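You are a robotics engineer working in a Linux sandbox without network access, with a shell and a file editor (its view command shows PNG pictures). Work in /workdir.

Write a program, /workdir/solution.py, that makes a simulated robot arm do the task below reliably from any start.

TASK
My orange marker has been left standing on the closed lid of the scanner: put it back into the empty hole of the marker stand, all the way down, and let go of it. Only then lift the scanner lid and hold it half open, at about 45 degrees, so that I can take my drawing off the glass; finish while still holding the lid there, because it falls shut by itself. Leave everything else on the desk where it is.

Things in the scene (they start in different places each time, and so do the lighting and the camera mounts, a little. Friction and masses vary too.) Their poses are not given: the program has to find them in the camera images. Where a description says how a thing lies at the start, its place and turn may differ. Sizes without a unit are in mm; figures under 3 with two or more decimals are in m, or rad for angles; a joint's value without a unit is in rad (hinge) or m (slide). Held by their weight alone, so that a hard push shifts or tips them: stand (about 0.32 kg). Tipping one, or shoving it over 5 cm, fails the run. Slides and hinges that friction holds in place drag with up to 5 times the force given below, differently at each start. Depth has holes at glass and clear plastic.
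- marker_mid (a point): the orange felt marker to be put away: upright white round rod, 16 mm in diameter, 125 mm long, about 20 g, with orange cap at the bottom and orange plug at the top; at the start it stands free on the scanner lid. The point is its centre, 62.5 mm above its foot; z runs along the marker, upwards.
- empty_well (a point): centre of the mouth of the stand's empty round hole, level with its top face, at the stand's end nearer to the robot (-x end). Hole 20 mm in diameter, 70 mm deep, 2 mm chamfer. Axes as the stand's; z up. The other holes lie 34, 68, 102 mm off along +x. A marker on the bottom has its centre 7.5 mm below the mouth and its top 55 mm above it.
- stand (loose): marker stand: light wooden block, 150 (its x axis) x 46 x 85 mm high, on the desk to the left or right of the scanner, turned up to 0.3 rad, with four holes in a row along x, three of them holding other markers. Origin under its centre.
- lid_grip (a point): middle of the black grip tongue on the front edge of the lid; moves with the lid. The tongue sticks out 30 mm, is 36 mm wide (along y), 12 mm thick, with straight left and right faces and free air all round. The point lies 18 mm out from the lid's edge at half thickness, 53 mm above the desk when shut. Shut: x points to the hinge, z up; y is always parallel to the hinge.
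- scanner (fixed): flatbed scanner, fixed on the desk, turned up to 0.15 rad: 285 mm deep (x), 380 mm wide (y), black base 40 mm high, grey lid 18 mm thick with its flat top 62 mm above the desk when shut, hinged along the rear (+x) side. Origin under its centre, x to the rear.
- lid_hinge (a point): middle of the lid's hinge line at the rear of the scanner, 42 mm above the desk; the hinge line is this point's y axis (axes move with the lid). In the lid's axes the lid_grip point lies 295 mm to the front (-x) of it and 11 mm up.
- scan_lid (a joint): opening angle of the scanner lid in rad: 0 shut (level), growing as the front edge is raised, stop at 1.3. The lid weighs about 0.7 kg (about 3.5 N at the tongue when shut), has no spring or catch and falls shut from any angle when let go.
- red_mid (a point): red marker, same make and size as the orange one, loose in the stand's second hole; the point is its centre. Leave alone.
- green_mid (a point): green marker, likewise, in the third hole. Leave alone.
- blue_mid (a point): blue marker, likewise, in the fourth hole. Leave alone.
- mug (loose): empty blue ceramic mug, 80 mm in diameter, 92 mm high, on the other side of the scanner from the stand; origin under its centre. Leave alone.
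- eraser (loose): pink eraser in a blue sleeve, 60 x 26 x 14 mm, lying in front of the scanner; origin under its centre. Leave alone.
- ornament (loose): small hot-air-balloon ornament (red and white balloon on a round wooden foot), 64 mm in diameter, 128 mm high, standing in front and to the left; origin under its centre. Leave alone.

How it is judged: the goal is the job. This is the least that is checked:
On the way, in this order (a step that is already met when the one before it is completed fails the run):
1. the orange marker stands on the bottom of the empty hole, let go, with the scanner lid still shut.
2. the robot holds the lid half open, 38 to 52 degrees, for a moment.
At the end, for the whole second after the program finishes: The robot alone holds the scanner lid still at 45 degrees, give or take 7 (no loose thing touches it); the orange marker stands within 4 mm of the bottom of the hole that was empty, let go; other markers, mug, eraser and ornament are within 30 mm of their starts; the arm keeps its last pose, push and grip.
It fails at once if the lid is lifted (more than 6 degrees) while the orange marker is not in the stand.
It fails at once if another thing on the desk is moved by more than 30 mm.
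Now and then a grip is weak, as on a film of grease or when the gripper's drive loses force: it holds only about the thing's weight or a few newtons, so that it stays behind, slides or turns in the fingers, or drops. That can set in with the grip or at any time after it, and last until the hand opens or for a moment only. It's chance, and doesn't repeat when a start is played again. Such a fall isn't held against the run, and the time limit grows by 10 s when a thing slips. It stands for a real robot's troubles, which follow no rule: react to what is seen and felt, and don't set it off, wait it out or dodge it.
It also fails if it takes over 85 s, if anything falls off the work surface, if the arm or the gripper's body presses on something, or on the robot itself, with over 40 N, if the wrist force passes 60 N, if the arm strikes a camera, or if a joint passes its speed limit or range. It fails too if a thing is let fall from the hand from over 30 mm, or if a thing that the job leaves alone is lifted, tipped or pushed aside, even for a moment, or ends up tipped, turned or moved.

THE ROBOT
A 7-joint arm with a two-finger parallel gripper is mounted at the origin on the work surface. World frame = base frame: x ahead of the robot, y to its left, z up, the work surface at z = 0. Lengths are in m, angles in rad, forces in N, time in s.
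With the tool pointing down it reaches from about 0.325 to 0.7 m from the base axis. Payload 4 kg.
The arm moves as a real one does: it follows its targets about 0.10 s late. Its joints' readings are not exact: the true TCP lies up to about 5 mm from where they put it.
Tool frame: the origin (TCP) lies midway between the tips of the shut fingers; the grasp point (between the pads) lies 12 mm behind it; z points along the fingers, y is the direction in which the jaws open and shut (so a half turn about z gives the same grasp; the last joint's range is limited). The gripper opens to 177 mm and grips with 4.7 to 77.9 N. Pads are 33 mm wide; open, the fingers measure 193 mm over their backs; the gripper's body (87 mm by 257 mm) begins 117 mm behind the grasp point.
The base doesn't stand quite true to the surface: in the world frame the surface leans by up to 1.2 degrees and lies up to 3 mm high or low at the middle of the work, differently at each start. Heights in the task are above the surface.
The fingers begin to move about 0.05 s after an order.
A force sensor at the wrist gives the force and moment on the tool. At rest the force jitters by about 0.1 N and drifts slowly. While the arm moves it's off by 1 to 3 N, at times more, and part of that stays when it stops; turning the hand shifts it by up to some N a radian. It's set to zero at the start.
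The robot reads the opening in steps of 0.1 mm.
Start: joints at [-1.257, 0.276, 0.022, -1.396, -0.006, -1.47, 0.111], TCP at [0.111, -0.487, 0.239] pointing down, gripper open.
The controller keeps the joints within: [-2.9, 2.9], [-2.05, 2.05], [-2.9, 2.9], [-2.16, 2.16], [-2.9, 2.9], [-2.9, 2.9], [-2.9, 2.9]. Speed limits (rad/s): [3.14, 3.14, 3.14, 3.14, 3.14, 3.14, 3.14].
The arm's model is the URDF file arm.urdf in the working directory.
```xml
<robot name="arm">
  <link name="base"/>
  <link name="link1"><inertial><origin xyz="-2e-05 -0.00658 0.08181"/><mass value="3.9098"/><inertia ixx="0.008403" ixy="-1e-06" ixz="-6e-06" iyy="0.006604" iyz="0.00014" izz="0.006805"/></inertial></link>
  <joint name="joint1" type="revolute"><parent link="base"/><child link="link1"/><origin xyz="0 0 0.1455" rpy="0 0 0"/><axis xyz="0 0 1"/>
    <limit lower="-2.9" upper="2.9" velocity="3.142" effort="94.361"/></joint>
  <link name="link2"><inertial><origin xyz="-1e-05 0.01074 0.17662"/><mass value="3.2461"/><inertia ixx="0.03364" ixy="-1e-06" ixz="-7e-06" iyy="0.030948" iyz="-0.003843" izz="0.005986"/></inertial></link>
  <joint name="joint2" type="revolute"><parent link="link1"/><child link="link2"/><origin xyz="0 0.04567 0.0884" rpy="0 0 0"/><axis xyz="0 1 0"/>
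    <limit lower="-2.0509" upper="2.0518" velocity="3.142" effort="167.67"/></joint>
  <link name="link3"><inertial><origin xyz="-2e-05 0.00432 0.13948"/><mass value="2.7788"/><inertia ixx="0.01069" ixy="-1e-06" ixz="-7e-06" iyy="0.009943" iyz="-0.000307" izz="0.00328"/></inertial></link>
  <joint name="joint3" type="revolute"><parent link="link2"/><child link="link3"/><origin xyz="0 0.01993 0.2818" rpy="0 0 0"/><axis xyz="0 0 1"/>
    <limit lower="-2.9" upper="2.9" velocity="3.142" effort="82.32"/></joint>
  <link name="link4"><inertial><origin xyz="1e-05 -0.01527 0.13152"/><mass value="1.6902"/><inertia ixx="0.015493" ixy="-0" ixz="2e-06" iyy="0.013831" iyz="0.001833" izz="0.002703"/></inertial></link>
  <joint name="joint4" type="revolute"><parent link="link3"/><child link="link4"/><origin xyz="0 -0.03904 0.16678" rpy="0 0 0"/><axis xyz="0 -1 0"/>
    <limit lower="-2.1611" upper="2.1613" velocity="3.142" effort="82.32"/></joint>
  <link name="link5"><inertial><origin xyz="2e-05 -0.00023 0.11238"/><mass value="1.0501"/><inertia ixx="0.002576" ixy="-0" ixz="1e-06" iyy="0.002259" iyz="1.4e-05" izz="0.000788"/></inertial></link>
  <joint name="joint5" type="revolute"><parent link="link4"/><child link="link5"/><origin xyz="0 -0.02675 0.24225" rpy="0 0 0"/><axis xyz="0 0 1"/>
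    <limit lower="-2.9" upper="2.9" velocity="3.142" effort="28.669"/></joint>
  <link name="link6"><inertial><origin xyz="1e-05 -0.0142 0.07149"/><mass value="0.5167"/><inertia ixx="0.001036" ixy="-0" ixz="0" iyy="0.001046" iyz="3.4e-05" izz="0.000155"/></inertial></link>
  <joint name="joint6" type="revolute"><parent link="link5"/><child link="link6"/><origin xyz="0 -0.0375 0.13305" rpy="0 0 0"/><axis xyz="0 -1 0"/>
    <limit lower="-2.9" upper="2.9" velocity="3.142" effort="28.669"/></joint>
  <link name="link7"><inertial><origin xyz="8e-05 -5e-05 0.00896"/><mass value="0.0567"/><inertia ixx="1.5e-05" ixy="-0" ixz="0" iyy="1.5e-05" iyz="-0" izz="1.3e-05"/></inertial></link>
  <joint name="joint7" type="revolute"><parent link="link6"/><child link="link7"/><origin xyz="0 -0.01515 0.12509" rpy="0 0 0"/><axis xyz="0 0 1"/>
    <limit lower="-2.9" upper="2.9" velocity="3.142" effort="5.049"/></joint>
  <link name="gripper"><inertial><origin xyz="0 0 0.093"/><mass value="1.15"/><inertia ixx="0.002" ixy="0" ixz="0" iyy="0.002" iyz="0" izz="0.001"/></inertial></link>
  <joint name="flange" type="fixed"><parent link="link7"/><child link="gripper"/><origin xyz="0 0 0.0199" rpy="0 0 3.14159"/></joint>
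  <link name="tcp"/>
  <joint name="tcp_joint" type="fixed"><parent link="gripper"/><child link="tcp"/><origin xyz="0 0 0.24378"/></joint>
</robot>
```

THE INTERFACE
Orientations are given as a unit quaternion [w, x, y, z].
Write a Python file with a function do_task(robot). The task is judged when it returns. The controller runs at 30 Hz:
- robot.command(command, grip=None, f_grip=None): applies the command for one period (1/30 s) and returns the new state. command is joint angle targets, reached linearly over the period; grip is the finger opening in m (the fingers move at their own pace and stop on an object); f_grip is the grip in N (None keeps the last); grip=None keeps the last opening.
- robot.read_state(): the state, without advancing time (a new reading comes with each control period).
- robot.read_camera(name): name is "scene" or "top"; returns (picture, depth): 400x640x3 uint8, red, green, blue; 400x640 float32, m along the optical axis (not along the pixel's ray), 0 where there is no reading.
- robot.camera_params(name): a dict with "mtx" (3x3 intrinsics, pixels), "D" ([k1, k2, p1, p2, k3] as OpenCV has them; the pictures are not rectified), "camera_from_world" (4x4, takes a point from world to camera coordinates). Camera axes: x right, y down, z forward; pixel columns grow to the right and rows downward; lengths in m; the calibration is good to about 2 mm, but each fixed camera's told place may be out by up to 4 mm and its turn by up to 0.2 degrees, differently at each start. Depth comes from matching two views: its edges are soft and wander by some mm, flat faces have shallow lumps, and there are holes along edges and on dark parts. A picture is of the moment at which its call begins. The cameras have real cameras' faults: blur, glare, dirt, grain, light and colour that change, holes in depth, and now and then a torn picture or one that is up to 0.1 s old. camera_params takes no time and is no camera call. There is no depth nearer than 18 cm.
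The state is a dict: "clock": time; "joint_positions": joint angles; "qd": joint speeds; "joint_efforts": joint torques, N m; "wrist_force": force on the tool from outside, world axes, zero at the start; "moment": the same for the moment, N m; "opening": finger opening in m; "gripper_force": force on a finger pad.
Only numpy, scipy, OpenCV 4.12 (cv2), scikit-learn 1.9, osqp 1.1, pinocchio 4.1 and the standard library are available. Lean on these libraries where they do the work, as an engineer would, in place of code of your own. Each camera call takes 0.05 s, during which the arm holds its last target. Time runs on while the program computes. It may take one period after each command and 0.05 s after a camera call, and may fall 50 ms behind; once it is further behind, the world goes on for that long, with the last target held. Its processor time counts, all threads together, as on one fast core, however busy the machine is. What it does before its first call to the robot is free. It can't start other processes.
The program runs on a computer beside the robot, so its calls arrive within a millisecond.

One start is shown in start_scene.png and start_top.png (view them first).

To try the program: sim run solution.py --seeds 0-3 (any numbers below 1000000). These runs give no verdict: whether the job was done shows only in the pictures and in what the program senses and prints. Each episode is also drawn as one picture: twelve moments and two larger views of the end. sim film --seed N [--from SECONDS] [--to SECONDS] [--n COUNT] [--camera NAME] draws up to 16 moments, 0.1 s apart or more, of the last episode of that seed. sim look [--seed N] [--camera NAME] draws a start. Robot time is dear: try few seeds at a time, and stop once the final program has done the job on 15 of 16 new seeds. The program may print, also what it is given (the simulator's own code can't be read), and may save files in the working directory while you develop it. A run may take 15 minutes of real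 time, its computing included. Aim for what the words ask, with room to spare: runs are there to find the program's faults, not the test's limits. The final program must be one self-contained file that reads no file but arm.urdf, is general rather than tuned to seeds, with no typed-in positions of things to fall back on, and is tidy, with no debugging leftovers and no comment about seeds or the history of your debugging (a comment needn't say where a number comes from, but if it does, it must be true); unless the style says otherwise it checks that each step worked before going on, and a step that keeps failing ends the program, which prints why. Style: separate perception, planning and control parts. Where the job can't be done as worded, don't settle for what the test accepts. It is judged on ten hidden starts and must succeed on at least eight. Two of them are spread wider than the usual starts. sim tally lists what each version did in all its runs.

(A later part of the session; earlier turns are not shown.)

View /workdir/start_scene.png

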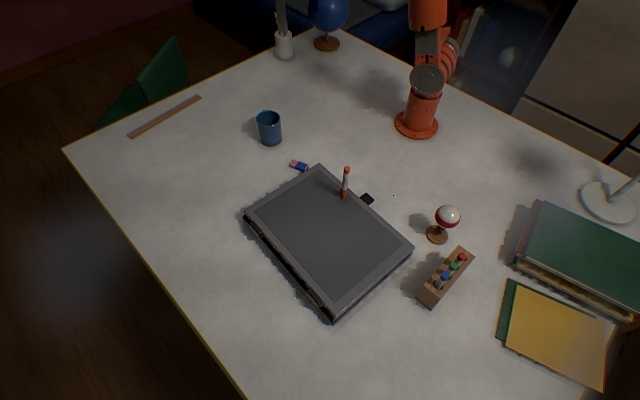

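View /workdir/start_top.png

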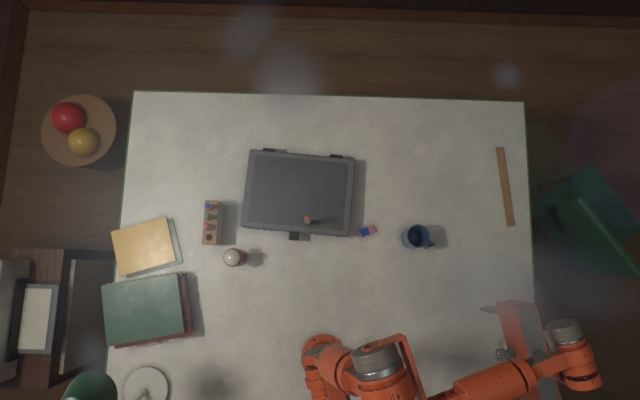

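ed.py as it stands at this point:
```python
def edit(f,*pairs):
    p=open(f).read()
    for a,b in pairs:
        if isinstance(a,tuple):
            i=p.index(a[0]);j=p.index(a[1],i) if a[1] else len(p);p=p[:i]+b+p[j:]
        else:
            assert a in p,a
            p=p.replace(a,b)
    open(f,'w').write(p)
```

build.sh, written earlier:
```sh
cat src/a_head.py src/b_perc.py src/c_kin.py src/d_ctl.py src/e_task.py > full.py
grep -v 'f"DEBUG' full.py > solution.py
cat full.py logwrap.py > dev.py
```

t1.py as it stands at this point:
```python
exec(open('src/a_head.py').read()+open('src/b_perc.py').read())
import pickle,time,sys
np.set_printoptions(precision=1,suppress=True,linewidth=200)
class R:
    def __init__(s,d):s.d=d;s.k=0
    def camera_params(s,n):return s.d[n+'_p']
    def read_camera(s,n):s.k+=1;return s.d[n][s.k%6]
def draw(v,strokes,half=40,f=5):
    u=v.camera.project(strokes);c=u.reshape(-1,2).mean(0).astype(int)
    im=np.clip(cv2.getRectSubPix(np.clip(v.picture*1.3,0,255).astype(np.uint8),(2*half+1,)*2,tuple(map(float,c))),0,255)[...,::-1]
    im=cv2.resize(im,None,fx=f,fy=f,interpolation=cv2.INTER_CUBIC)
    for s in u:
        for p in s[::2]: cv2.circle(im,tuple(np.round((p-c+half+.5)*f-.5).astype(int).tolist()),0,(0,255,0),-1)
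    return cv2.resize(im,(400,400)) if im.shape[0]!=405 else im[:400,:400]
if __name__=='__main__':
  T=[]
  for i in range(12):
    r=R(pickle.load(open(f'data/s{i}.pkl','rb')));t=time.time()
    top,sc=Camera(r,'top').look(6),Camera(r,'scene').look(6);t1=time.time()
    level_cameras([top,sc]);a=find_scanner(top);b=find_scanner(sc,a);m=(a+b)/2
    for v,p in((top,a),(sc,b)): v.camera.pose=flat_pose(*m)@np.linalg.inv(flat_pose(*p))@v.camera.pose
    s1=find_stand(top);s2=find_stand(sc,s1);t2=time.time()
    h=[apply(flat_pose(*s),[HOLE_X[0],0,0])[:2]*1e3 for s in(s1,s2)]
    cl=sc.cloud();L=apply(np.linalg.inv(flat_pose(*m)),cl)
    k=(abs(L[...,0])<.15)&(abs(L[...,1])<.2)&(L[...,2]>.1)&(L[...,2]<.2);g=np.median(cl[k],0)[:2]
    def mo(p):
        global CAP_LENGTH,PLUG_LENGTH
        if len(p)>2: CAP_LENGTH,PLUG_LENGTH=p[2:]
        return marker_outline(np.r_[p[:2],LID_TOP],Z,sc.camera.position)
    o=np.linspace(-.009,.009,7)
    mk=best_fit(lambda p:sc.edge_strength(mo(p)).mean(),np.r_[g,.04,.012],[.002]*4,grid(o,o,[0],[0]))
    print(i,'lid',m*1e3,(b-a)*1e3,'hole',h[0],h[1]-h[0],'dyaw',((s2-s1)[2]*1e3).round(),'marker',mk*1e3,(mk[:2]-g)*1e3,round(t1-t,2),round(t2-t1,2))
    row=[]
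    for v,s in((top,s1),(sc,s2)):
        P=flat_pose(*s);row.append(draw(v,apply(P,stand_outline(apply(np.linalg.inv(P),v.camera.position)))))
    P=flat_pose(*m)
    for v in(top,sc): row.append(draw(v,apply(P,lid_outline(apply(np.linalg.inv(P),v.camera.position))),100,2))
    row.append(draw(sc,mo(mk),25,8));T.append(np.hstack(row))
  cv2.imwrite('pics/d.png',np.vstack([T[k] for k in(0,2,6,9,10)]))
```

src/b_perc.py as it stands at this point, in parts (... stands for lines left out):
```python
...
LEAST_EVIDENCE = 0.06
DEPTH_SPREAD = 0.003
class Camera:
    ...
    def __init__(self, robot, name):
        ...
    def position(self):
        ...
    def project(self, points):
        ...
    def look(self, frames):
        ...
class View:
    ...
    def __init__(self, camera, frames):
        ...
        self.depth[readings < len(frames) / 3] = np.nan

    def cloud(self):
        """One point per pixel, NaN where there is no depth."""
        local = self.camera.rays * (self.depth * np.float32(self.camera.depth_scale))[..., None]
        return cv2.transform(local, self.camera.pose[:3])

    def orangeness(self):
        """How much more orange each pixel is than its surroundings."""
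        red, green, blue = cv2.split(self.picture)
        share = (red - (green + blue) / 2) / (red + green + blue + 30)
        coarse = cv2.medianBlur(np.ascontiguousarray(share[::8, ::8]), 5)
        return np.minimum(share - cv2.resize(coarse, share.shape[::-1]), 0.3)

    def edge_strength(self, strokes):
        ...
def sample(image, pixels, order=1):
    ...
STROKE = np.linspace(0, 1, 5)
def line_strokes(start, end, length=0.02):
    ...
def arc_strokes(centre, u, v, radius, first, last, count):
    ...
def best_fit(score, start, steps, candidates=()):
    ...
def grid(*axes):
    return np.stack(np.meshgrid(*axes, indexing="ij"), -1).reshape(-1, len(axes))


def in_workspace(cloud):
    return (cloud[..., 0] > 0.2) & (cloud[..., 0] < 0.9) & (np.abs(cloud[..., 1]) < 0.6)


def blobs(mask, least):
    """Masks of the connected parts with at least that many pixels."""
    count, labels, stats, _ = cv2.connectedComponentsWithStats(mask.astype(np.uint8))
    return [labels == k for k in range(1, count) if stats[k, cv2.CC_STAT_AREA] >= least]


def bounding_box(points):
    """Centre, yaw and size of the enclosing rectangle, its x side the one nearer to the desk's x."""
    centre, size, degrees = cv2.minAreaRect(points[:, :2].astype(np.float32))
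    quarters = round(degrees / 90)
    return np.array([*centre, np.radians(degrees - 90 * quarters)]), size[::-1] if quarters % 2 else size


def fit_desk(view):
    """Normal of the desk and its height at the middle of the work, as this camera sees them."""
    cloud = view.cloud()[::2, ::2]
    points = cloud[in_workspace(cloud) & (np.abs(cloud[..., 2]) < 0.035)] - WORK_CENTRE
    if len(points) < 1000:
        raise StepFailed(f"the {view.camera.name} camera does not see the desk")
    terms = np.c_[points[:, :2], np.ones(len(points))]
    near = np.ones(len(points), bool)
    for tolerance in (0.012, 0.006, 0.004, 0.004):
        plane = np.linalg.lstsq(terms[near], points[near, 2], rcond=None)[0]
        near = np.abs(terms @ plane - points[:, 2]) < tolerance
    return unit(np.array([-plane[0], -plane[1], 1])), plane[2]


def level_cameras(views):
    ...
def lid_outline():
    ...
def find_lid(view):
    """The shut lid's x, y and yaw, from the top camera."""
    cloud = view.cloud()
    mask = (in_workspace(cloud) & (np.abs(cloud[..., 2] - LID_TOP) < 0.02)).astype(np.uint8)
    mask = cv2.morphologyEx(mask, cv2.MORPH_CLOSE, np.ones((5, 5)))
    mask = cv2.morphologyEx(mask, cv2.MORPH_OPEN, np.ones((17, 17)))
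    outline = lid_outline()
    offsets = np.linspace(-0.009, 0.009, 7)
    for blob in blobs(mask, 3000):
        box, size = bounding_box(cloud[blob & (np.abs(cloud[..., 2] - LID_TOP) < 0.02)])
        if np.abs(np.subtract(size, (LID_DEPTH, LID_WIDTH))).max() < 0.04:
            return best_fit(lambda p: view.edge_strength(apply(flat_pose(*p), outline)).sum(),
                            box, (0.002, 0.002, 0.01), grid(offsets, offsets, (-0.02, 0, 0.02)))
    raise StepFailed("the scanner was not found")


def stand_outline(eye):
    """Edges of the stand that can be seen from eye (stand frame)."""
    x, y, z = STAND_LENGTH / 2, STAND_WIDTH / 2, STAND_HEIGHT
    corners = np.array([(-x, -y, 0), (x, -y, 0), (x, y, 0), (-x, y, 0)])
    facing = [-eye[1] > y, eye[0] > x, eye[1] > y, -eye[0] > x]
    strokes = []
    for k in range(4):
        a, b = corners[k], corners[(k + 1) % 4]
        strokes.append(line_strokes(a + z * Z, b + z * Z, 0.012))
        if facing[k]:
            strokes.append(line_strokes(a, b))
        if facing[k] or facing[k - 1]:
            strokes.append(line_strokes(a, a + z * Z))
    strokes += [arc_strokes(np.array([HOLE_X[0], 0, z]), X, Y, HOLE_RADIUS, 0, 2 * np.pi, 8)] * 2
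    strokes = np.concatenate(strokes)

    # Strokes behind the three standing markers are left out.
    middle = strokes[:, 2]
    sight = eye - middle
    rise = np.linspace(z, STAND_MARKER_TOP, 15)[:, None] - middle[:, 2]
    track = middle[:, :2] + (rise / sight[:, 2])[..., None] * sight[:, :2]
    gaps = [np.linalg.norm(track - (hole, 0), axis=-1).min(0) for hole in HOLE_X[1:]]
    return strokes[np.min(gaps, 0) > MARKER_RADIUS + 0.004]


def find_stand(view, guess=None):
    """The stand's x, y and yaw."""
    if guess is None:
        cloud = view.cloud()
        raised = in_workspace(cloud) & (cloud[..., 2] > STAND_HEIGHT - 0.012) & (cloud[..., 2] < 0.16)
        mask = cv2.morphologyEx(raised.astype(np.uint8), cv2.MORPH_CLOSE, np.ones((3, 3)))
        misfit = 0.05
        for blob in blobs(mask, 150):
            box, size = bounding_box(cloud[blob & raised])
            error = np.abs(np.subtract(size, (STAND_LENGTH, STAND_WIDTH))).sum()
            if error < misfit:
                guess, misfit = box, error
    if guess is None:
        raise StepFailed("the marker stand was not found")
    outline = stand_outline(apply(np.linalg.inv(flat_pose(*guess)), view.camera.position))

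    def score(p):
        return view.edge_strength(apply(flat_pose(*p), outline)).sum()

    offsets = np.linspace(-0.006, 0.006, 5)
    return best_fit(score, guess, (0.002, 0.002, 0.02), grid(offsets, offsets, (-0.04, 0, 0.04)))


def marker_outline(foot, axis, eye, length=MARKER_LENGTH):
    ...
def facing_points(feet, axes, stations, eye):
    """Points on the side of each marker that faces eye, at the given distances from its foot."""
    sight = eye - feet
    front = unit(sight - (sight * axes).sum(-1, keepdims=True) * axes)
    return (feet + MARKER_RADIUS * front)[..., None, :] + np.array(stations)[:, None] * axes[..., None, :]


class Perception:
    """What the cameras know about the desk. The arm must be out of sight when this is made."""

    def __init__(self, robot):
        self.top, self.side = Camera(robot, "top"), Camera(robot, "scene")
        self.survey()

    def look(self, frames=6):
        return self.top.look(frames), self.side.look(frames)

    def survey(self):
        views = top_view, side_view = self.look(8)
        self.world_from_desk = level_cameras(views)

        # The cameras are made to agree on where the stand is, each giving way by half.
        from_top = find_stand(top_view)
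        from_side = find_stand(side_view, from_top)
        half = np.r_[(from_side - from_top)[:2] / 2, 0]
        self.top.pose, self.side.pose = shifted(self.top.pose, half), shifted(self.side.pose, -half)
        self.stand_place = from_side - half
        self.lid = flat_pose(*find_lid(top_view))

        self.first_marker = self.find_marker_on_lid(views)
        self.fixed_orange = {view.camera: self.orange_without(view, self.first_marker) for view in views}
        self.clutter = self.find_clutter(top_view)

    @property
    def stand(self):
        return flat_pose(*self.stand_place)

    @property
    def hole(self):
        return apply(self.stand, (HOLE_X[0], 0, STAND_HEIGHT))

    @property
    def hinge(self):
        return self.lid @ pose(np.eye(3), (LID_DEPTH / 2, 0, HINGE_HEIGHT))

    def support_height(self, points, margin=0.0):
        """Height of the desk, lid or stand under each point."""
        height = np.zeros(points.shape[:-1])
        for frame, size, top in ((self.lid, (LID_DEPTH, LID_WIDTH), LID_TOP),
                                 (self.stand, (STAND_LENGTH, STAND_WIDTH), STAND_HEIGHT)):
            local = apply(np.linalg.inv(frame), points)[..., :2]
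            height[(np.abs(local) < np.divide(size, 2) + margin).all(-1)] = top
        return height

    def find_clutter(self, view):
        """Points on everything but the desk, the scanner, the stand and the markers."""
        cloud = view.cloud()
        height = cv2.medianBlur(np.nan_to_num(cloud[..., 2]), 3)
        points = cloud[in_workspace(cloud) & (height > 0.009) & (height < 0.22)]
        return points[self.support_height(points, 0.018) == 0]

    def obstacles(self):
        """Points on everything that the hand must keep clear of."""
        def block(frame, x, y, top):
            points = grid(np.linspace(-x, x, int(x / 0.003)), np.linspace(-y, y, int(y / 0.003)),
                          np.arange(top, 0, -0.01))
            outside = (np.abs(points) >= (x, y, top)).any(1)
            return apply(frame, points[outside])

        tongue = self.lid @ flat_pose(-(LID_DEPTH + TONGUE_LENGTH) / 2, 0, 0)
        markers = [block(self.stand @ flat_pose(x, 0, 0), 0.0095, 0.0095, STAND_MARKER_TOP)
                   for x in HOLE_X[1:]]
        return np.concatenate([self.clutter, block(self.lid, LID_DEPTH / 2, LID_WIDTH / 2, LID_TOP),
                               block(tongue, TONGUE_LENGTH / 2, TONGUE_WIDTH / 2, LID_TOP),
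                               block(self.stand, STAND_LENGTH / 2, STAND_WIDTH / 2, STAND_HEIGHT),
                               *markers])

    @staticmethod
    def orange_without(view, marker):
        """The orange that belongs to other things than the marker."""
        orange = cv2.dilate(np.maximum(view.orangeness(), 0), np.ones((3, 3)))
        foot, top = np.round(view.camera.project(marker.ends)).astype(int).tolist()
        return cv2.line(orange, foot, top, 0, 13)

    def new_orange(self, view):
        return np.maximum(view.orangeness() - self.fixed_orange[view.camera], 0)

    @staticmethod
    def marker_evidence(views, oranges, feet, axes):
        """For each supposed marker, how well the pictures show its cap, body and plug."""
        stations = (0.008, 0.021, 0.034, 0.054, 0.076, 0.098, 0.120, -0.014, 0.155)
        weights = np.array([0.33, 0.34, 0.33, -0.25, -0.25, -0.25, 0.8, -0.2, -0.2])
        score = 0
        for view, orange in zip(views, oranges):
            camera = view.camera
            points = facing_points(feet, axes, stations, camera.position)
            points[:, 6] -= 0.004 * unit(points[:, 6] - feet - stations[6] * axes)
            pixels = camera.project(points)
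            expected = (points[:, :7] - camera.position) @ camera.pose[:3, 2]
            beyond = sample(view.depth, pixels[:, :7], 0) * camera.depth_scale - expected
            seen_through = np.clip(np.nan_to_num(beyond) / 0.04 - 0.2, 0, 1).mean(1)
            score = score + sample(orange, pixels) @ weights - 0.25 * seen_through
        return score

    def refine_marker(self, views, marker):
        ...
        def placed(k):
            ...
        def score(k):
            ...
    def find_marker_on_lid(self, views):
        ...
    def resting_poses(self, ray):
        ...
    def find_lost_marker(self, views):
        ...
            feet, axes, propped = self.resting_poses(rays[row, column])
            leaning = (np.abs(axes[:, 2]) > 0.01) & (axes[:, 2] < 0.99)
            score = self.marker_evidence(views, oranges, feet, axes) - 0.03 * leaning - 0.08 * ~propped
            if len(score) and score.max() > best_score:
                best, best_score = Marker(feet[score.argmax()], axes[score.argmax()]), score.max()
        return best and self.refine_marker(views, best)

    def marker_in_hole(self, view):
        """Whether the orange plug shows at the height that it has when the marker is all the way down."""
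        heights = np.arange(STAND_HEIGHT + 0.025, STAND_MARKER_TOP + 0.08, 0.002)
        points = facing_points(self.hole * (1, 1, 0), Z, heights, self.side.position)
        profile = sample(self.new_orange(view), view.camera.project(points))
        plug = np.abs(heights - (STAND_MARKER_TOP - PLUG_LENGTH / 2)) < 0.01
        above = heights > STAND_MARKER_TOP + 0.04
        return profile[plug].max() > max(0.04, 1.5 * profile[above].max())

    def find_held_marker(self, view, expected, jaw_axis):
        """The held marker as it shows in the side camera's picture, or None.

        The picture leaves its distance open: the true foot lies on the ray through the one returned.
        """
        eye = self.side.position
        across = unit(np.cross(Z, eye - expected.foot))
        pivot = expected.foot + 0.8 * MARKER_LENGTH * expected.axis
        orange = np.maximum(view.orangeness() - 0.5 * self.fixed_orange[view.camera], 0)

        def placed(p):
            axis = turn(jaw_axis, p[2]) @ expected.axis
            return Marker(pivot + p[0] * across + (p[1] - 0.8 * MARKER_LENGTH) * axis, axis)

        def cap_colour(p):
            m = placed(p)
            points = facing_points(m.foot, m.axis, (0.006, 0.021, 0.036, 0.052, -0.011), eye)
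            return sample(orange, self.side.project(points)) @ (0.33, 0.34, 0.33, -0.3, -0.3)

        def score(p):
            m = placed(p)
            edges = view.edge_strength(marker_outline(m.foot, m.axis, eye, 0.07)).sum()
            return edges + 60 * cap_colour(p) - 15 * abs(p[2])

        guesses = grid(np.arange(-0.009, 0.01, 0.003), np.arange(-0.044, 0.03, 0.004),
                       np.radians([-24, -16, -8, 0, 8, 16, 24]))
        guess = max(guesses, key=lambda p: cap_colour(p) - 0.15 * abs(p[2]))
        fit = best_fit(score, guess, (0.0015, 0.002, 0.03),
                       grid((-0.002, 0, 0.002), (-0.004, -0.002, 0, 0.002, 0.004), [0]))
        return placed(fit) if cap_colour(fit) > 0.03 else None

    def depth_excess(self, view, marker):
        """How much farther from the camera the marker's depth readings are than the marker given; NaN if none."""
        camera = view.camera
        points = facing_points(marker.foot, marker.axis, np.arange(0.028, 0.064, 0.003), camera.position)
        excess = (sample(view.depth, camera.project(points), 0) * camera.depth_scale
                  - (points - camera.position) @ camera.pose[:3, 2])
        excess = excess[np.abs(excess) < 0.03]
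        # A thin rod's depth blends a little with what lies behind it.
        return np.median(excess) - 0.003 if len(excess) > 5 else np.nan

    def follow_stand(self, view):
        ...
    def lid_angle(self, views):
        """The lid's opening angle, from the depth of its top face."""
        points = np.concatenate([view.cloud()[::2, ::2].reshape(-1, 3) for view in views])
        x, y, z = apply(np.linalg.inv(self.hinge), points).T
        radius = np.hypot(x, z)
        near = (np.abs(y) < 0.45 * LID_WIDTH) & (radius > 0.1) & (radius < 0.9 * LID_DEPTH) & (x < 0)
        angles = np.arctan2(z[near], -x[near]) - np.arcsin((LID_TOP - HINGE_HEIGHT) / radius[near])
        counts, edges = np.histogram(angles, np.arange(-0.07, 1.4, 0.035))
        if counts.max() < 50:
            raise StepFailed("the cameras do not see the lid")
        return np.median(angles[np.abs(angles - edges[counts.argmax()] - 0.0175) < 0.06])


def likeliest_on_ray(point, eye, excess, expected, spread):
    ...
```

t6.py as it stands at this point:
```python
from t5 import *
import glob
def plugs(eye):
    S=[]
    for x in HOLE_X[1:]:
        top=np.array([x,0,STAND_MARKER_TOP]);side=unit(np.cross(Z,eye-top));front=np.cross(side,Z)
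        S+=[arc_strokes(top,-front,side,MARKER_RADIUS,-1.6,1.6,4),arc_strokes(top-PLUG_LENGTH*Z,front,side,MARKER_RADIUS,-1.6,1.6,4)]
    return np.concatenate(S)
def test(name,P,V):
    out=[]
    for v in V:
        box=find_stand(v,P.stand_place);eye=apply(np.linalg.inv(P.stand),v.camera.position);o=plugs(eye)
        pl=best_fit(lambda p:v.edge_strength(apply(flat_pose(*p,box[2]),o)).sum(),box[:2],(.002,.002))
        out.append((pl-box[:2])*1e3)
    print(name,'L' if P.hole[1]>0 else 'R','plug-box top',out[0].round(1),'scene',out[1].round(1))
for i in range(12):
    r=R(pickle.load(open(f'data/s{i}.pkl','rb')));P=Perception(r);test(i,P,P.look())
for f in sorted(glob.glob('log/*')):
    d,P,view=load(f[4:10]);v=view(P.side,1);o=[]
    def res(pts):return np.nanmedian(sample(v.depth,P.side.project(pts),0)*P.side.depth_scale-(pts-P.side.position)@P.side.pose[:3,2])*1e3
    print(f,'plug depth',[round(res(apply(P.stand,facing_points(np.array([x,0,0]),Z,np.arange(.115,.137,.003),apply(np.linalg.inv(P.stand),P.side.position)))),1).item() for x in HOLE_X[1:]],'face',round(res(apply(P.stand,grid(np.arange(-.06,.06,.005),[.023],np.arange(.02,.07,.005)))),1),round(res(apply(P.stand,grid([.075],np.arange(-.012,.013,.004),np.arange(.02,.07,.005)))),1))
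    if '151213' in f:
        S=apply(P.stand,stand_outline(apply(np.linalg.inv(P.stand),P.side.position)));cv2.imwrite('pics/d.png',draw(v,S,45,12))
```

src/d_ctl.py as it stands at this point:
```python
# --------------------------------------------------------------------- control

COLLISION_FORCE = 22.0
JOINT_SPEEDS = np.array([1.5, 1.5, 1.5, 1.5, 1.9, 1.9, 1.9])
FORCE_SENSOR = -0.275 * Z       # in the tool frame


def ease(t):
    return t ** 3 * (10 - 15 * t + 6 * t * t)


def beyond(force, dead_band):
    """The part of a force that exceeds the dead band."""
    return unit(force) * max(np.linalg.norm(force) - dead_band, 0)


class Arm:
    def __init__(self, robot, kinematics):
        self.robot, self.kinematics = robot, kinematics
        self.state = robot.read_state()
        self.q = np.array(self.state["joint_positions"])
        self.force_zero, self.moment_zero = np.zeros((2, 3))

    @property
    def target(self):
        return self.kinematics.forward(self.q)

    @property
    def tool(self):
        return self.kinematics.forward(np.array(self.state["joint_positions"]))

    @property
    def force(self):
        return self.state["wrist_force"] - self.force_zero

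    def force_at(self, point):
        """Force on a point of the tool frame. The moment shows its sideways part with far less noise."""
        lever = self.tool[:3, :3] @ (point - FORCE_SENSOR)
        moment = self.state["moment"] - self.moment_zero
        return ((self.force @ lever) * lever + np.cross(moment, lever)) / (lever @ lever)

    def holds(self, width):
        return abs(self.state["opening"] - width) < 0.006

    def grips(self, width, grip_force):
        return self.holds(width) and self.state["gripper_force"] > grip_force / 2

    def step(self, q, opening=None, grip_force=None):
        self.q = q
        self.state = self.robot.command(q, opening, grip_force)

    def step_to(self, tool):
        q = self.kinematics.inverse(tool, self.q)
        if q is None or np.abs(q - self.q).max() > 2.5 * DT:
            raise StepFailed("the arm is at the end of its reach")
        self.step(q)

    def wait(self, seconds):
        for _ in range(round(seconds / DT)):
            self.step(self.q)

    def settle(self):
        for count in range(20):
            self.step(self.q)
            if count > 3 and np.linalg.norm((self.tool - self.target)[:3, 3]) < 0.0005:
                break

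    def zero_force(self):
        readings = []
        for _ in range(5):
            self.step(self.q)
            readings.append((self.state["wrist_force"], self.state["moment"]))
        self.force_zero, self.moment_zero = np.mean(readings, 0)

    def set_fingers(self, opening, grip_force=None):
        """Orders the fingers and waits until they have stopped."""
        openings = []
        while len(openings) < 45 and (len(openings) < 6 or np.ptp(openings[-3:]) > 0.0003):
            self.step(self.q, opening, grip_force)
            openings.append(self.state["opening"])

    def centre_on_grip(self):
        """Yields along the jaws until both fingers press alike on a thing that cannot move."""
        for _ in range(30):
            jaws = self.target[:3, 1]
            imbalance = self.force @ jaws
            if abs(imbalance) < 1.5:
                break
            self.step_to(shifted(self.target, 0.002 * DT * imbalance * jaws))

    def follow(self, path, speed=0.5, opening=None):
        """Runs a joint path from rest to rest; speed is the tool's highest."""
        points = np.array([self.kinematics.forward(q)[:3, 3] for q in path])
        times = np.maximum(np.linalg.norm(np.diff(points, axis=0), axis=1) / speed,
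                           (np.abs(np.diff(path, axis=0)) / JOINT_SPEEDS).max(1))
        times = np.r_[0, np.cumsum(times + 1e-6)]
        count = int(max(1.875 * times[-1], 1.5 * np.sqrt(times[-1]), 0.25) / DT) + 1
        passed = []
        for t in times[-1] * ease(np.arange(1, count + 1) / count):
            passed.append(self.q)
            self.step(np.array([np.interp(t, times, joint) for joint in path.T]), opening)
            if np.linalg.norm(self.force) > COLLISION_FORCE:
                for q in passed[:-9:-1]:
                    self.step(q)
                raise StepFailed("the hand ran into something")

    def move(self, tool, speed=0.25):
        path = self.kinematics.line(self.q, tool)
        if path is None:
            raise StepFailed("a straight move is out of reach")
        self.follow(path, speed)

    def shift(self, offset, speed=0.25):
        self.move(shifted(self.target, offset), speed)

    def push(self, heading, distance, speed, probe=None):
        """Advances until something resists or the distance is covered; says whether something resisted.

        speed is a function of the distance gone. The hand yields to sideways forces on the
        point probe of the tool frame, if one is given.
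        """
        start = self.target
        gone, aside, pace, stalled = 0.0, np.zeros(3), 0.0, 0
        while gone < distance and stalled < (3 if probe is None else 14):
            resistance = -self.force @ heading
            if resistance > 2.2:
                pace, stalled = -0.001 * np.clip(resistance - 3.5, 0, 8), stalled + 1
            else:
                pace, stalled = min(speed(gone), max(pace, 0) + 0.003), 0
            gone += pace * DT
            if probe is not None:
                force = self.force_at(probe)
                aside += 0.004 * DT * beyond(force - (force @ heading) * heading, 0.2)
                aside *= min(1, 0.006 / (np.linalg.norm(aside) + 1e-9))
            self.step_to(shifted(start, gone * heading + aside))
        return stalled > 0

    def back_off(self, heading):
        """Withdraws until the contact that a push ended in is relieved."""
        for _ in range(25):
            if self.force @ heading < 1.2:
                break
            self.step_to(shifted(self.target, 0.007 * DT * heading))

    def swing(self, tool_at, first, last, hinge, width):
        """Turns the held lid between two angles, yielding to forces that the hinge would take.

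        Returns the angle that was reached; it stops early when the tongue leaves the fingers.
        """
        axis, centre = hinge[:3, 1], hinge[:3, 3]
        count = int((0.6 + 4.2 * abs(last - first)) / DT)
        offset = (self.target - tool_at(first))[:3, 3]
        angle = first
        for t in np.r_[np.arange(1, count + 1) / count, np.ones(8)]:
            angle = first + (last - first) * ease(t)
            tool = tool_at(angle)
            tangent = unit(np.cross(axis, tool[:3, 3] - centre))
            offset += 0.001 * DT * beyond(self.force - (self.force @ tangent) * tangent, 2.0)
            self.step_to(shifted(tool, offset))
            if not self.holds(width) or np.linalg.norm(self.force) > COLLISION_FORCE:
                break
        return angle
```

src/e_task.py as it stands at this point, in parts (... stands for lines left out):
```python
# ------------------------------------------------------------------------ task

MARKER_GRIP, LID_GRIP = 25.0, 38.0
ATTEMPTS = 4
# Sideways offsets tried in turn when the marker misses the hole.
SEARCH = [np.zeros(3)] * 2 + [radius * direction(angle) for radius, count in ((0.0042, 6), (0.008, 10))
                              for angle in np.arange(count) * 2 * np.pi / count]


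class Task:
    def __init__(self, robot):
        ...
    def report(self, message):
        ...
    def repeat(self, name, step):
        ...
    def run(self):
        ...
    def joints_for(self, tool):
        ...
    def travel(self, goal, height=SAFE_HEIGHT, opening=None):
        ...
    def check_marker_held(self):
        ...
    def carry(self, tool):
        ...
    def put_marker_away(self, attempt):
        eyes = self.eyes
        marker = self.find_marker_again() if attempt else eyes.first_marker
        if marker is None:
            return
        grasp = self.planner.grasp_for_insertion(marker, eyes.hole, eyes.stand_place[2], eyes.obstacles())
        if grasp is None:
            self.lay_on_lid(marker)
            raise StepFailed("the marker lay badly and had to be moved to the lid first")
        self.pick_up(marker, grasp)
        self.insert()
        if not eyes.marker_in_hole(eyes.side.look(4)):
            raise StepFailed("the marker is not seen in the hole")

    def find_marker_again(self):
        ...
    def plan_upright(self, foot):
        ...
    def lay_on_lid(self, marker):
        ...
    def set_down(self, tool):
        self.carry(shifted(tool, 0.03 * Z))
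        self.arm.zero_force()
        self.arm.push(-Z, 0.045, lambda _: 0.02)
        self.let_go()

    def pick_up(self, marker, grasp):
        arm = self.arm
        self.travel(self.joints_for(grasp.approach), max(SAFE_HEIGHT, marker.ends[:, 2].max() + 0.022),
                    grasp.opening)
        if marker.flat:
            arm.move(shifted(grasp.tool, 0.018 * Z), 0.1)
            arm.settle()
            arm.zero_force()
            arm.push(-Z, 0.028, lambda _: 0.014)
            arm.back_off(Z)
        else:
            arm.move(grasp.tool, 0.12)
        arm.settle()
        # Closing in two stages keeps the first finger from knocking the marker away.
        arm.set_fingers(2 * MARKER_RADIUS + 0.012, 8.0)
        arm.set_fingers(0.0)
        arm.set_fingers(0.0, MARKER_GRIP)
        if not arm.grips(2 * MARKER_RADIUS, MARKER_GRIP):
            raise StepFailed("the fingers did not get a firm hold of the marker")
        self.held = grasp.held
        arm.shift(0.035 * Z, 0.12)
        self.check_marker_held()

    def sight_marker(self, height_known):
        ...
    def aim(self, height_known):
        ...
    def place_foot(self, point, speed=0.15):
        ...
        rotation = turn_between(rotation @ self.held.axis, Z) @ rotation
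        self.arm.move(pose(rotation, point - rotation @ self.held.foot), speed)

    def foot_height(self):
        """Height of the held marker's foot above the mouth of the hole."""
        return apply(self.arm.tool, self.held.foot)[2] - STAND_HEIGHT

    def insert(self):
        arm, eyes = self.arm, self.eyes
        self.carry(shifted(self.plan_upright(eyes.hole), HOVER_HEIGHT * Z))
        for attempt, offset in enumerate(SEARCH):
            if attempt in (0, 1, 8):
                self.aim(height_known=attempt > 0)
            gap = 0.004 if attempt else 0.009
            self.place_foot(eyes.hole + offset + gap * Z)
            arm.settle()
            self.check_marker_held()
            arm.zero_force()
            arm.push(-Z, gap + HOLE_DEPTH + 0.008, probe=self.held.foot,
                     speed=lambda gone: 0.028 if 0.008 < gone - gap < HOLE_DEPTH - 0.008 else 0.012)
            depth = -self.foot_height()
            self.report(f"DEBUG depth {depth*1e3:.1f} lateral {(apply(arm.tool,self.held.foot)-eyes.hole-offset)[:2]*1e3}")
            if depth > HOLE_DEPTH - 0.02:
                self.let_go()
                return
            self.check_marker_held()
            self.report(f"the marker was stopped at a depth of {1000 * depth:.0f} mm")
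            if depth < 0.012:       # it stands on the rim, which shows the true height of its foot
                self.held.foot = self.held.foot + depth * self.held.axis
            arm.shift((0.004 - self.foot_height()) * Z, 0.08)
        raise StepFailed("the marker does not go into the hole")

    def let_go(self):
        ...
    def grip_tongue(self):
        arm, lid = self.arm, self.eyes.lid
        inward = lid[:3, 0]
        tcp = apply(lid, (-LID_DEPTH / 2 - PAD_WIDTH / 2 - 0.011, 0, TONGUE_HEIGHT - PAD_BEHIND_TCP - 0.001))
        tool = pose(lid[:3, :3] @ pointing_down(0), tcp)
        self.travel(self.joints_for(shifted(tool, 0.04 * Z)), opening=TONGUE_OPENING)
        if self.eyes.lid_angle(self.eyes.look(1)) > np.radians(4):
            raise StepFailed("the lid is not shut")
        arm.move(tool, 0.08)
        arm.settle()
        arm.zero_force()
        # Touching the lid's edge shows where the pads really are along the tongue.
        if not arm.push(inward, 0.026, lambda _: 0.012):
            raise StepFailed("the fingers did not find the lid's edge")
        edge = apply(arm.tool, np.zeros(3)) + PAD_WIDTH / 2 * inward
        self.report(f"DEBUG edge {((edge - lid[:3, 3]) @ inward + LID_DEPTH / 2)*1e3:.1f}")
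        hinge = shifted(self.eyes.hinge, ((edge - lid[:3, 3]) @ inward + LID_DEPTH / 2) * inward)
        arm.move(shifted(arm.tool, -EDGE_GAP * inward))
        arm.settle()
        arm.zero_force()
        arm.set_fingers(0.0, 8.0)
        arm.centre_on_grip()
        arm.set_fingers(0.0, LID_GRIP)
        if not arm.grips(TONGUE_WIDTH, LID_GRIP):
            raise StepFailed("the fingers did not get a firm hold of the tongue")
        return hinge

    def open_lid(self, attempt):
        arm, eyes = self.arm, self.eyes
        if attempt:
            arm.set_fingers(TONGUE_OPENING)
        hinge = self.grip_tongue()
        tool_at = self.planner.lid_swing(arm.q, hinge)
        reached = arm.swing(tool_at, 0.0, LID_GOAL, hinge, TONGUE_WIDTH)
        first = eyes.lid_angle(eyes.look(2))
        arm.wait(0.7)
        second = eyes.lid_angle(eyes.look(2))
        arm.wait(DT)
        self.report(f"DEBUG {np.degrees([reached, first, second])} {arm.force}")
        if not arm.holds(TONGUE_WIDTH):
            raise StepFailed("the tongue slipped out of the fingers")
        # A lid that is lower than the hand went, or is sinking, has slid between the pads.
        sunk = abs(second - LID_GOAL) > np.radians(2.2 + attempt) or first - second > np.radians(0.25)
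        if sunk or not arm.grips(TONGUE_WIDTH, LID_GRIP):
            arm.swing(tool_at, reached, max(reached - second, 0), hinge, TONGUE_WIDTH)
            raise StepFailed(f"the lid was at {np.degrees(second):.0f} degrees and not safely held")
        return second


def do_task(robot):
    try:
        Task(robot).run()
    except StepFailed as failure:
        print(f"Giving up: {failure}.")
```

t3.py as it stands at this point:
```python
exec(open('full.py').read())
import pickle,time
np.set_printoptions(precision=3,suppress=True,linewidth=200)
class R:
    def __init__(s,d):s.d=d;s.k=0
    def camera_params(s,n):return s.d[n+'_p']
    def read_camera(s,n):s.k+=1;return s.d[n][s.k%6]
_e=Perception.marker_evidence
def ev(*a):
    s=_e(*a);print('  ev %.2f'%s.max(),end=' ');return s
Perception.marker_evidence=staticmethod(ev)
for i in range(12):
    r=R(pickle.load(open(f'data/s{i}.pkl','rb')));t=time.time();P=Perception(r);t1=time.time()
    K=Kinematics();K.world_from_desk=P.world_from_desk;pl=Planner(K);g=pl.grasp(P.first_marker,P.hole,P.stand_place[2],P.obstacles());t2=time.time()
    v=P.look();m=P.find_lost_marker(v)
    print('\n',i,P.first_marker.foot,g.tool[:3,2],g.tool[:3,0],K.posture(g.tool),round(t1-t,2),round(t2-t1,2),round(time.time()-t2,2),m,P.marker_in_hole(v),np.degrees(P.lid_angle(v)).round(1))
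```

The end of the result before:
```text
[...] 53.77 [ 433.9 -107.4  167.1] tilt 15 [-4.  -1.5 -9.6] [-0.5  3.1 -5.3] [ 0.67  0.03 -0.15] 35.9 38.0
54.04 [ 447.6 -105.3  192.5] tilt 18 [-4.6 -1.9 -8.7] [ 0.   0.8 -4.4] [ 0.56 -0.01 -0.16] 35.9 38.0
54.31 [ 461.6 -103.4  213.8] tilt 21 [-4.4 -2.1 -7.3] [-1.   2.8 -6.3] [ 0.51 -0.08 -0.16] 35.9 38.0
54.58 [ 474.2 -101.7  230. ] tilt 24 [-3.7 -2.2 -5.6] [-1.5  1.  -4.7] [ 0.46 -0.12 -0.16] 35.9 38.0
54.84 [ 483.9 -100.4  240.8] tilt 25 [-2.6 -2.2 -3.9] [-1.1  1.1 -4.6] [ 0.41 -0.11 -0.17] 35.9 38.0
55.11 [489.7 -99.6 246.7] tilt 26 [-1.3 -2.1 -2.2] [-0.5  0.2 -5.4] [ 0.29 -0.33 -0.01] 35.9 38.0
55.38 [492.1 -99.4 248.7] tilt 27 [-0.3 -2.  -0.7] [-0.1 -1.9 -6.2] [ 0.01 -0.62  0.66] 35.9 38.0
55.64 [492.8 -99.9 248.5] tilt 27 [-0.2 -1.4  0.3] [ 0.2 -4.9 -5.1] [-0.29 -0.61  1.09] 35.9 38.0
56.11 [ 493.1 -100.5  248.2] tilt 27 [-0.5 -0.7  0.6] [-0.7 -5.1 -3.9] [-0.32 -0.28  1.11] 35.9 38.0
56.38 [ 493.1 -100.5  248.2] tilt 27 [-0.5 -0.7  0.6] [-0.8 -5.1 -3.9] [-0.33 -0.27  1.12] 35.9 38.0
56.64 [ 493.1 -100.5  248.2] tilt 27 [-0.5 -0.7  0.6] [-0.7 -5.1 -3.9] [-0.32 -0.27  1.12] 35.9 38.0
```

```bash
cd /workdir; python3 - <<'E'
from ed import edit
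edit('src/b_perc.py',
(("def blobs(","def fit_desk"),'''def find_slab(view, size, heights, name):
    """Rough x, y and yaw of a free-standing rectangle whose top lies at heights = (least, usual, most)."""
    cell, border = 0.004, 0.016
    xs, ys = np.arange(0.15, 0.95, cell), np.arange(-0.68, 0.68, cell)
    pixels = view.camera.project(grid(xs, ys, [heights[1]])).reshape(len(xs), len(ys), 2)
    height = sample(view.cloud()[..., 2], pixels, 0)
    votes = np.where((height > heights[0]) & (height < heights[2]), 1, -1) * np.isfinite(height)
    span = int((max(size) * 0.65 + border) / cell)
    offsets = grid(*[np.arange(-span, span + 1) * cell] * 2)
    best = (0.0, None)
    for yaw in np.arange(-0.52, 0.53, 0.04):
        outside = (np.abs(offsets @ turn(Z, yaw)[:2, :2]) - np.divide(size, 2)).max(1)
        inner, ring = outside < 0, (outside >= 0) & (outside < border)
        template = (inner / inner.sum() - ring / ring.sum()).reshape(2 * span + 1, -1) / 2
        match = cv2.filter2D(votes.astype(np.float32), -1, template, borderType=cv2.BORDER_CONSTANT)
        _, quality, _, (column, row) = cv2.minMaxLoc(match)
        if quality > best[0]:
            best = quality, np.array([xs[row], ys[column], yaw])
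    print(f"DEBUG slab {name} {best}")
    if best[0] < 0.5:
        raise StepFailed(f"the {name} was not found")
    return best[1]


'''),
(("    cloud = view.cloud()\n    mask = (in_workspace","def stand_outline"),'''    guess = find_slab(view, (LID_DEPTH, LID_WIDTH), (LID_TOP - 0.025, LID_TOP, LID_TOP + 0.014), "scanner")
    outline = lid_outline()
    offsets = np.linspace(-0.009, 0.009, 7)
    return best_fit(lambda p: view.edge_strength(apply(flat_pose(*p), outline)).sum(),
                    guess, (0.002, 0.002, 0.01), grid(offsets, offsets, (-0.02, 0, 0.02)))


'''),
(("        cloud = view.cloud()\n        raised","    outline = stand_outline"),'''        guess = find_slab(view, (STAND_LENGTH, STAND_WIDTH), (0.05, STAND_HEIGHT, 0.16), "marker stand")
'''),
(("    def marker_in_hole","    def find_held_marker"),'''    def marker_in_hole(self, view):
        """Whether the marker shows up to the height that it has when it is all the way down, and no higher."""
        camera = view.camera
        heights = np.arange(STAND_HEIGHT + 0.025, STAND_MARKER_TOP + 0.08, 0.002)
        points = facing_points(self.hole * (1, 1, 0), Z, heights, camera.position)
        orange = sample(self.new_orange(view), camera.project(points)) > 0.05
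        excess = view.depth_beyond(points)
        plug = np.abs(heights - (STAND_MARKER_TOP - PLUG_LENGTH / 2)) < 0.009
        too_high = orange & ~(excess > 0.04) & (heights > STAND_MARKER_TOP + 0.045)
        print(f"DEBUG inhole {orange[plug].sum()} {(np.abs(excess[plug]) < 0.02).sum()} {too_high.sum()}")
        return max(orange[plug].sum(), (np.abs(excess[plug]) < 0.02).sum()) >= 4 and too_high.sum() < 3

'''),
("    def orangeness(self):",'''    def depth_beyond(self, points):
        """How much farther than each point the depth reads in its direction; NaN without a reading."""
        camera = self.camera
        return (sample(self.depth, camera.project(points), 0) * camera.depth_scale
                - (points - camera.position) @ camera.pose[:3, 2])

    def orangeness(self):'''),
(("            pixels = camera.project(points)\n            expected","        return score"),'''            seen_through = np.clip(np.nan_to_num(view.depth_beyond(points[:, :7])) / 0.04 - 0.2, 0, 1)
            score = score + sample(orange, camera.project(points)) @ weights - 0.25 * seen_through.mean(1)
'''),
(("    def depth_excess","        excess = excess["),'''    @staticmethod
    def depth_excess(view, marker):
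        """How much farther than the given marker the depth reads on its body; NaN without readings."""
        excess = view.depth_beyond(facing_points(marker.foot, marker.axis, np.arange(0.028, 0.064, 0.003),
                                                 view.camera.position))
'''),
("        stations = (0.008,","        # Three stations on the cap, three on the white body, one on the plug and one past each end.\n        stations = (0.008,"),
("            points[:, 6] -= 0.004 * unit(points[:, 6] - feet - stations[6] * axes)\n","            points[:, 6] = (points[:, 6] + feet + stations[6] * axes) / 2     # from above, the plug's end shows\n"),
('''            raise StepFailed("the cameras do not see the lid")''',"            return np.nan"),
("from the depth of its top face.","from the depth of its top face; NaN if it is not seen."),
)
edit('src/d_ctl.py',
("    def centre_on_grip",'''    def close_on(self, width, grip_force, fixed=False):
        """Grips a thing of that width, anew if the grip turns out weak; says whether it is firmly held."""
        for _ in range(3):
            # Closing in stages keeps the first finger from knocking the thing.
            self.set_fingers(width + 0.012, 8.0)
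            self.set_fingers(0.0)
            if fixed:
                self.centre_on_grip()
            self.set_fingers(0.0, grip_force)
            if self.grips(width, grip_force) or not self.holds(width):
                break
            print(f"DEBUG weak grip {self.state['gripper_force']}")
        return self.grips(width, grip_force)

    def centre_on_grip'''),
("def swing(self, tool_at, first, last, hinge, width):","def swing(self, tool_at, first, last, hinge, secure):"),
("it stops early when the tongue leaves the fingers.","it stops early when secure() turns false or the lid jams."),
('''            self.step_to(shifted(tool, offset))
            if not self.holds(width) or np.linalg.norm(self.force) > COLLISION_FORCE:
                break
''','''            q = self.kinematics.inverse(shifted(tool, offset), self.q)
            if q is None:
                break
            self.step(q)
            if not secure() or np.linalg.norm(self.force) > limit:
                break
'''),
("        angle = first\n","        limit = max(COLLISION_FORCE, np.linalg.norm(self.force) + 8)\n        angle = first\n"),
)
edit('src/e_task.py',
("ATTEMPTS = 4","ATTEMPTS = 5"),
(("        # Closing in two stages","            raise StepFailed(\"the fingers did not get a firm hold of the marker"),"        if not arm.close_on(2 * MARKER_RADIUS, MARKER_GRIP):\n"),
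(("        arm.set_fingers(0.0, 8.0)\n        arm.centre","            raise StepFailed(\"the fingers did not get a firm hold of the tongue"),"        if not arm.close_on(TONGUE_WIDTH, LID_GRIP, fixed=True):\n"),
('''        self.insert()
        if not eyes.marker_in_hole(eyes.side.look(4)):''','''        felt_bottom = self.insert()
        self.let_go()
        if not felt_bottom:
            raise StepFailed("the bottom of the hole was not felt")
        if not eyes.marker_in_hole(eyes.side.look(4)):'''),
("    def insert(self):\n",'    def insert(self):\n        """Takes the held marker down into the hole; says whether the bottom was felt where it should be."""\n'),
("            arm.push(-Z, gap + HOLE_DEPTH + 0.008, probe=self.held.foot,\n                     speed=lambda gone: 0.028 if 0.008 < gone - gap < HOLE_DEPTH - 0.008 else 0.012)",
 "            stopped = arm.push(-Z, gap + HOLE_DEPTH + 0.008, probe=self.held.foot,\n                               speed=lambda gone: 0.028 if 0.008 < gone - gap < HOLE_DEPTH - 0.008 else 0.012)"),
("                self.let_go()\n                return\n","                return stopped and depth > HOLE_DEPTH - 0.008\n"),
(("        edge = apply(arm.tool","        arm.move(shifted(arm.tool, -EDGE"),'''        edge_error = (arm.tool - lid)[:3, 3] @ inward + (PAD_WIDTH + LID_DEPTH) / 2
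        self.report(f"DEBUG edge {edge_error*1e3:.1f}")
'''),
("        return hinge\n","        return shifted(self.eyes.hinge, edge_error * inward)\n"),
(("        reached = arm.swing","def do_task"),'''        reached = arm.swing(tool_at, 0.0, LID_GOAL, hinge, lambda: arm.grips(TONGUE_WIDTH, LID_GRIP))
        first = eyes.lid_angle(eyes.look(2))
        arm.wait(0.6)
        angle = eyes.lid_angle(eyes.look(2))
        arm.wait(DT)
        self.report(f"DEBUG {np.degrees([reached, first, angle])} {arm.force} {arm.state['gripper_force']}")
        if not arm.holds(TONGUE_WIDTH):
            raise StepFailed("the tongue slipped out of the fingers")
        # A lid that is lower than the hand went, or is sinking, has slid between the pads.
        steady = abs(angle - LID_GOAL) < np.radians(2.2 + 0.7 * attempt) and first - angle < np.radians(0.25)
        if not (steady and arm.grips(TONGUE_WIDTH, LID_GRIP)):
            arm.swing(tool_at, reached, np.fmax(reached - angle, 0), hinge, lambda: arm.holds(TONGUE_WIDTH))
            raise StepFailed(f"the lid was not safely held at {np.degrees(angle):.0f} degrees")
        return angle


'''))
E
sh build.sh; cat > t7.py <<'E'
exec(open('t3.py').read().split('_e=')[0])
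for i in range(12):
    r=R(pickle.load(open(f'data/s{i}.pkl','rb')));t=time.time();P=Perception(r);print(i,P.stand_place,P.lid[:2,3],np.arctan2(P.lid[1,0],P.lid[0,0]).round(3),P.first_marker.foot,P.marker_in_hole(P.look()[1]),round(time.time()-t,2))
# planner over a wide range of layouts
rng=np.random.default_rng(0);K=Kinematics();pl=Planner(K);q0=r.d['state']['joint_positions'];P.clutter=P.clutter[:0];bad=0;low=0
for n in range(250):
    lid=rng.uniform([.52,-.16,-.22],[.70,.16,.22]);P.lid=flat_pose(*lid);s=rng.choice([-1,1])
    P.stand_place=np.array([rng.uniform(.38,.6),lid[1]+s*rng.uniform(.28,.42),rng.uniform(-.42,.42)])
    m=Marker(apply(P.lid,np.r_[rng.uniform([-.12,-.17],[.11,.17]),LID_TOP]),Z);O=P.obstacles();st='grasp'
    try:
        g=pl.grasp_for_insertion(m,P.hole,P.stand_place[2],O);q=K.posture(g.approach);st='route';pl.route(q0,q,.209)
        st='down';q=K.line(q,g.tool)[-1];st='lift';q=K.line(q,shifted(g.tool,.035*Z))[-1]
        st='ins';T=pl.insertion(g.held,P.hole,P.stand_place[2],O);qh=K.posture(shifted(T,HOVER_HEIGHT*Z));ps=pl.carrying_route(q,qh,g.held,O);low+=len(ps)<3
        q=K.line(qh,shifted(T,-.078*Z))[-1];st='up';q=pl.raised(q,SAFE_HEIGHT+.015)[-1]
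        st='tongue';tool=pose(P.lid[:3,:3]@pointing_down(0),apply(P.lid,(-.166,0,.04)));qt=K.posture(shifted(tool,.04*Z));pl.route(q,qt,SAFE_HEIGHT);q=K.line(qt,tool)[-1]
        st='swing';f=pl.lid_swing(q,P.hinge)
        for a in np.linspace(0,LID_GOAL,20):q=K.inverse(f(a),q);q[0]
    except Exception as e: bad+=1;print(st,'marker r %.3f'%np.hypot(*m.foot[:2]),'hole r %.3f'%np.hypot(*P.hole[:2]),lid,str(e)[:40])
print(bad,low)
E
OMP_NUM_THREADS=1 python3 t7.py
```

```text
DEBUG slab marker stand (0.8345319032669067, array([ 0.474, -0.304, -0.28 ]))
DEBUG slab scanner (0.864875316619873, array([ 0.606,  0.008, -0.12 ]))
DEBUG inhole 0 0 0
0 [ 0.477 -0.306 -0.267] [0.607 0.007] -0.125 [ 0.537 -0.117  0.062] False 0.59
DEBUG slab marker stand (0.7331275343894958, array([ 0.486, -0.408, -0.04 ]))
DEBUG slab scanner (0.8849151730537415, array([0.614, 0.   , 0.12 ]))
DEBUG inhole 0 0 0
1 [ 0.489 -0.415 -0.05 ] [ 0.613 -0.   ] 0.135 [0.707 0.027 0.062] False 0.57
DEBUG slab marker stand (0.8627969622612, array([ 0.494, -0.3  , -0.2  ]))
DEBUG slab scanner (0.8818082213401794, array([0.586, 0.028, 0.04 ]))
DEBUG inhole 0 0 0
2 [ 0.497 -0.297 -0.205] [0.586 0.03 ] 0.022 [0.564 0.066 0.062] False 0.54
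DEBUG slab marker stand (0.8718578815460205, array([ 0.458, -0.3  ,  0.16 ]))
DEBUG slab scanner (0.8918681144714355, array([ 0.586, -0.008, -0.16 ]))
DEBUG inhole 0 0 0
3 [ 0.453 -0.306  0.131] [ 0.586 -0.006] -0.147 [0.564 0.172 0.062] False 0.55
DEBUG slab marker stand (0.8224521279335022, array([ 0.486, -0.416, -0.24 ]))
DEBUG slab scanner (0.8856899738311768, array([ 0.61 , -0.076, -0.12 ]))
DEBUG inhole 0 0 0
4 [ 0.484 -0.423 -0.202] [ 0.61  -0.078] -0.126 [0.582 0.013 0.062] False 0.54
DEBUG slab marker stand (0.8699092268943787, array([ 0.414,  0.216, -0.28 ]))
DEBUG slab scanner (0.8784502148628235, array([ 0.574, -0.08 , -0.04 ]))
DEBUG inhole 0 0 0
5 [ 0.415  0.217 -0.264] [ 0.575 -0.081] -0.067 [0.599 0.017 0.062] False 0.53
DEBUG slab marker stand (0.8468021750450134, array([ 0.514,  0.352, -0.08 ]))
DEBUG slab scanner (0.8918144106864929, array([ 0.606, -0.008, -0.04 ]))
DEBUG inhole 0 0 0
6 [ 0.514  0.357 -0.102] [ 0.605 -0.008] -0.034 [0.512 0.132 0.062] False 0.55
DEBUG slab marker stand (0.8341953754425049, array([ 0.482, -0.32 ,  0.16 ]))
DEBUG slab scanner (0.9015617966651917, array([ 0.594,  0.072, -0.08 ]))
DEBUG inhole 0 0 0
7 [ 0.481 -0.322  0.195] [0.596 0.071] -0.086 [0.567 0.047 0.062] False 0.54
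DEBUG slab marker stand (0.8604937791824341, array([ 0.494,  0.328, -0.08 ]))
DEBUG slab scanner (0.8579381108283997, array([0.582, 0.056, 0.08 ]))
DEBUG inhole 0 0 0
8 [ 0.498  0.332 -0.07 ] [0.582 0.056] 0.088 [0.567 0.086 0.062] False 0.53
DEBUG slab marker stand (0.870352029800415, array([0.47, 0.28, 0.28]))
DEBUG slab scanner (0.885098397731781, array([ 0.59 , -0.104,  0.08 ]))
DEBUG inhole 0 0 0
9 [0.464 0.284 0.253] [ 0.589 -0.104] 0.081 [ 0.539 -0.085  0.062] False 0.53
DEBUG slab marker stand (0.8110345005989075, array([ 0.462,  0.312, -0.2  ]))
DEBUG slab scanner (0.8692049384117126, array([ 0.586, -0.044, -0.16 ]))
DEBUG inhole 0 0 0
10 [ 0.465  0.316 -0.215] [ 0.585 -0.044] -0.138 [ 0.485 -0.031  0.062] False 0.54
DEBUG slab marker stand (0.8030754923820496, array([ 0.478, -0.336,  0.16 ]))
DEBUG slab scanner (0.8719509840011597, array([ 0.638, -0.048, -0.12 ]))
DEBUG inhole 0 0 0
11 [ 0.479 -0.337  0.195] [ 0.637 -0.047] -0.106 [0.634 0.052 0.062] False 0.56
tongue marker r 0.474 hole r 0.613 [0.521 0.053 0.118] 'NoneType' object is not subscriptable
1 13
```

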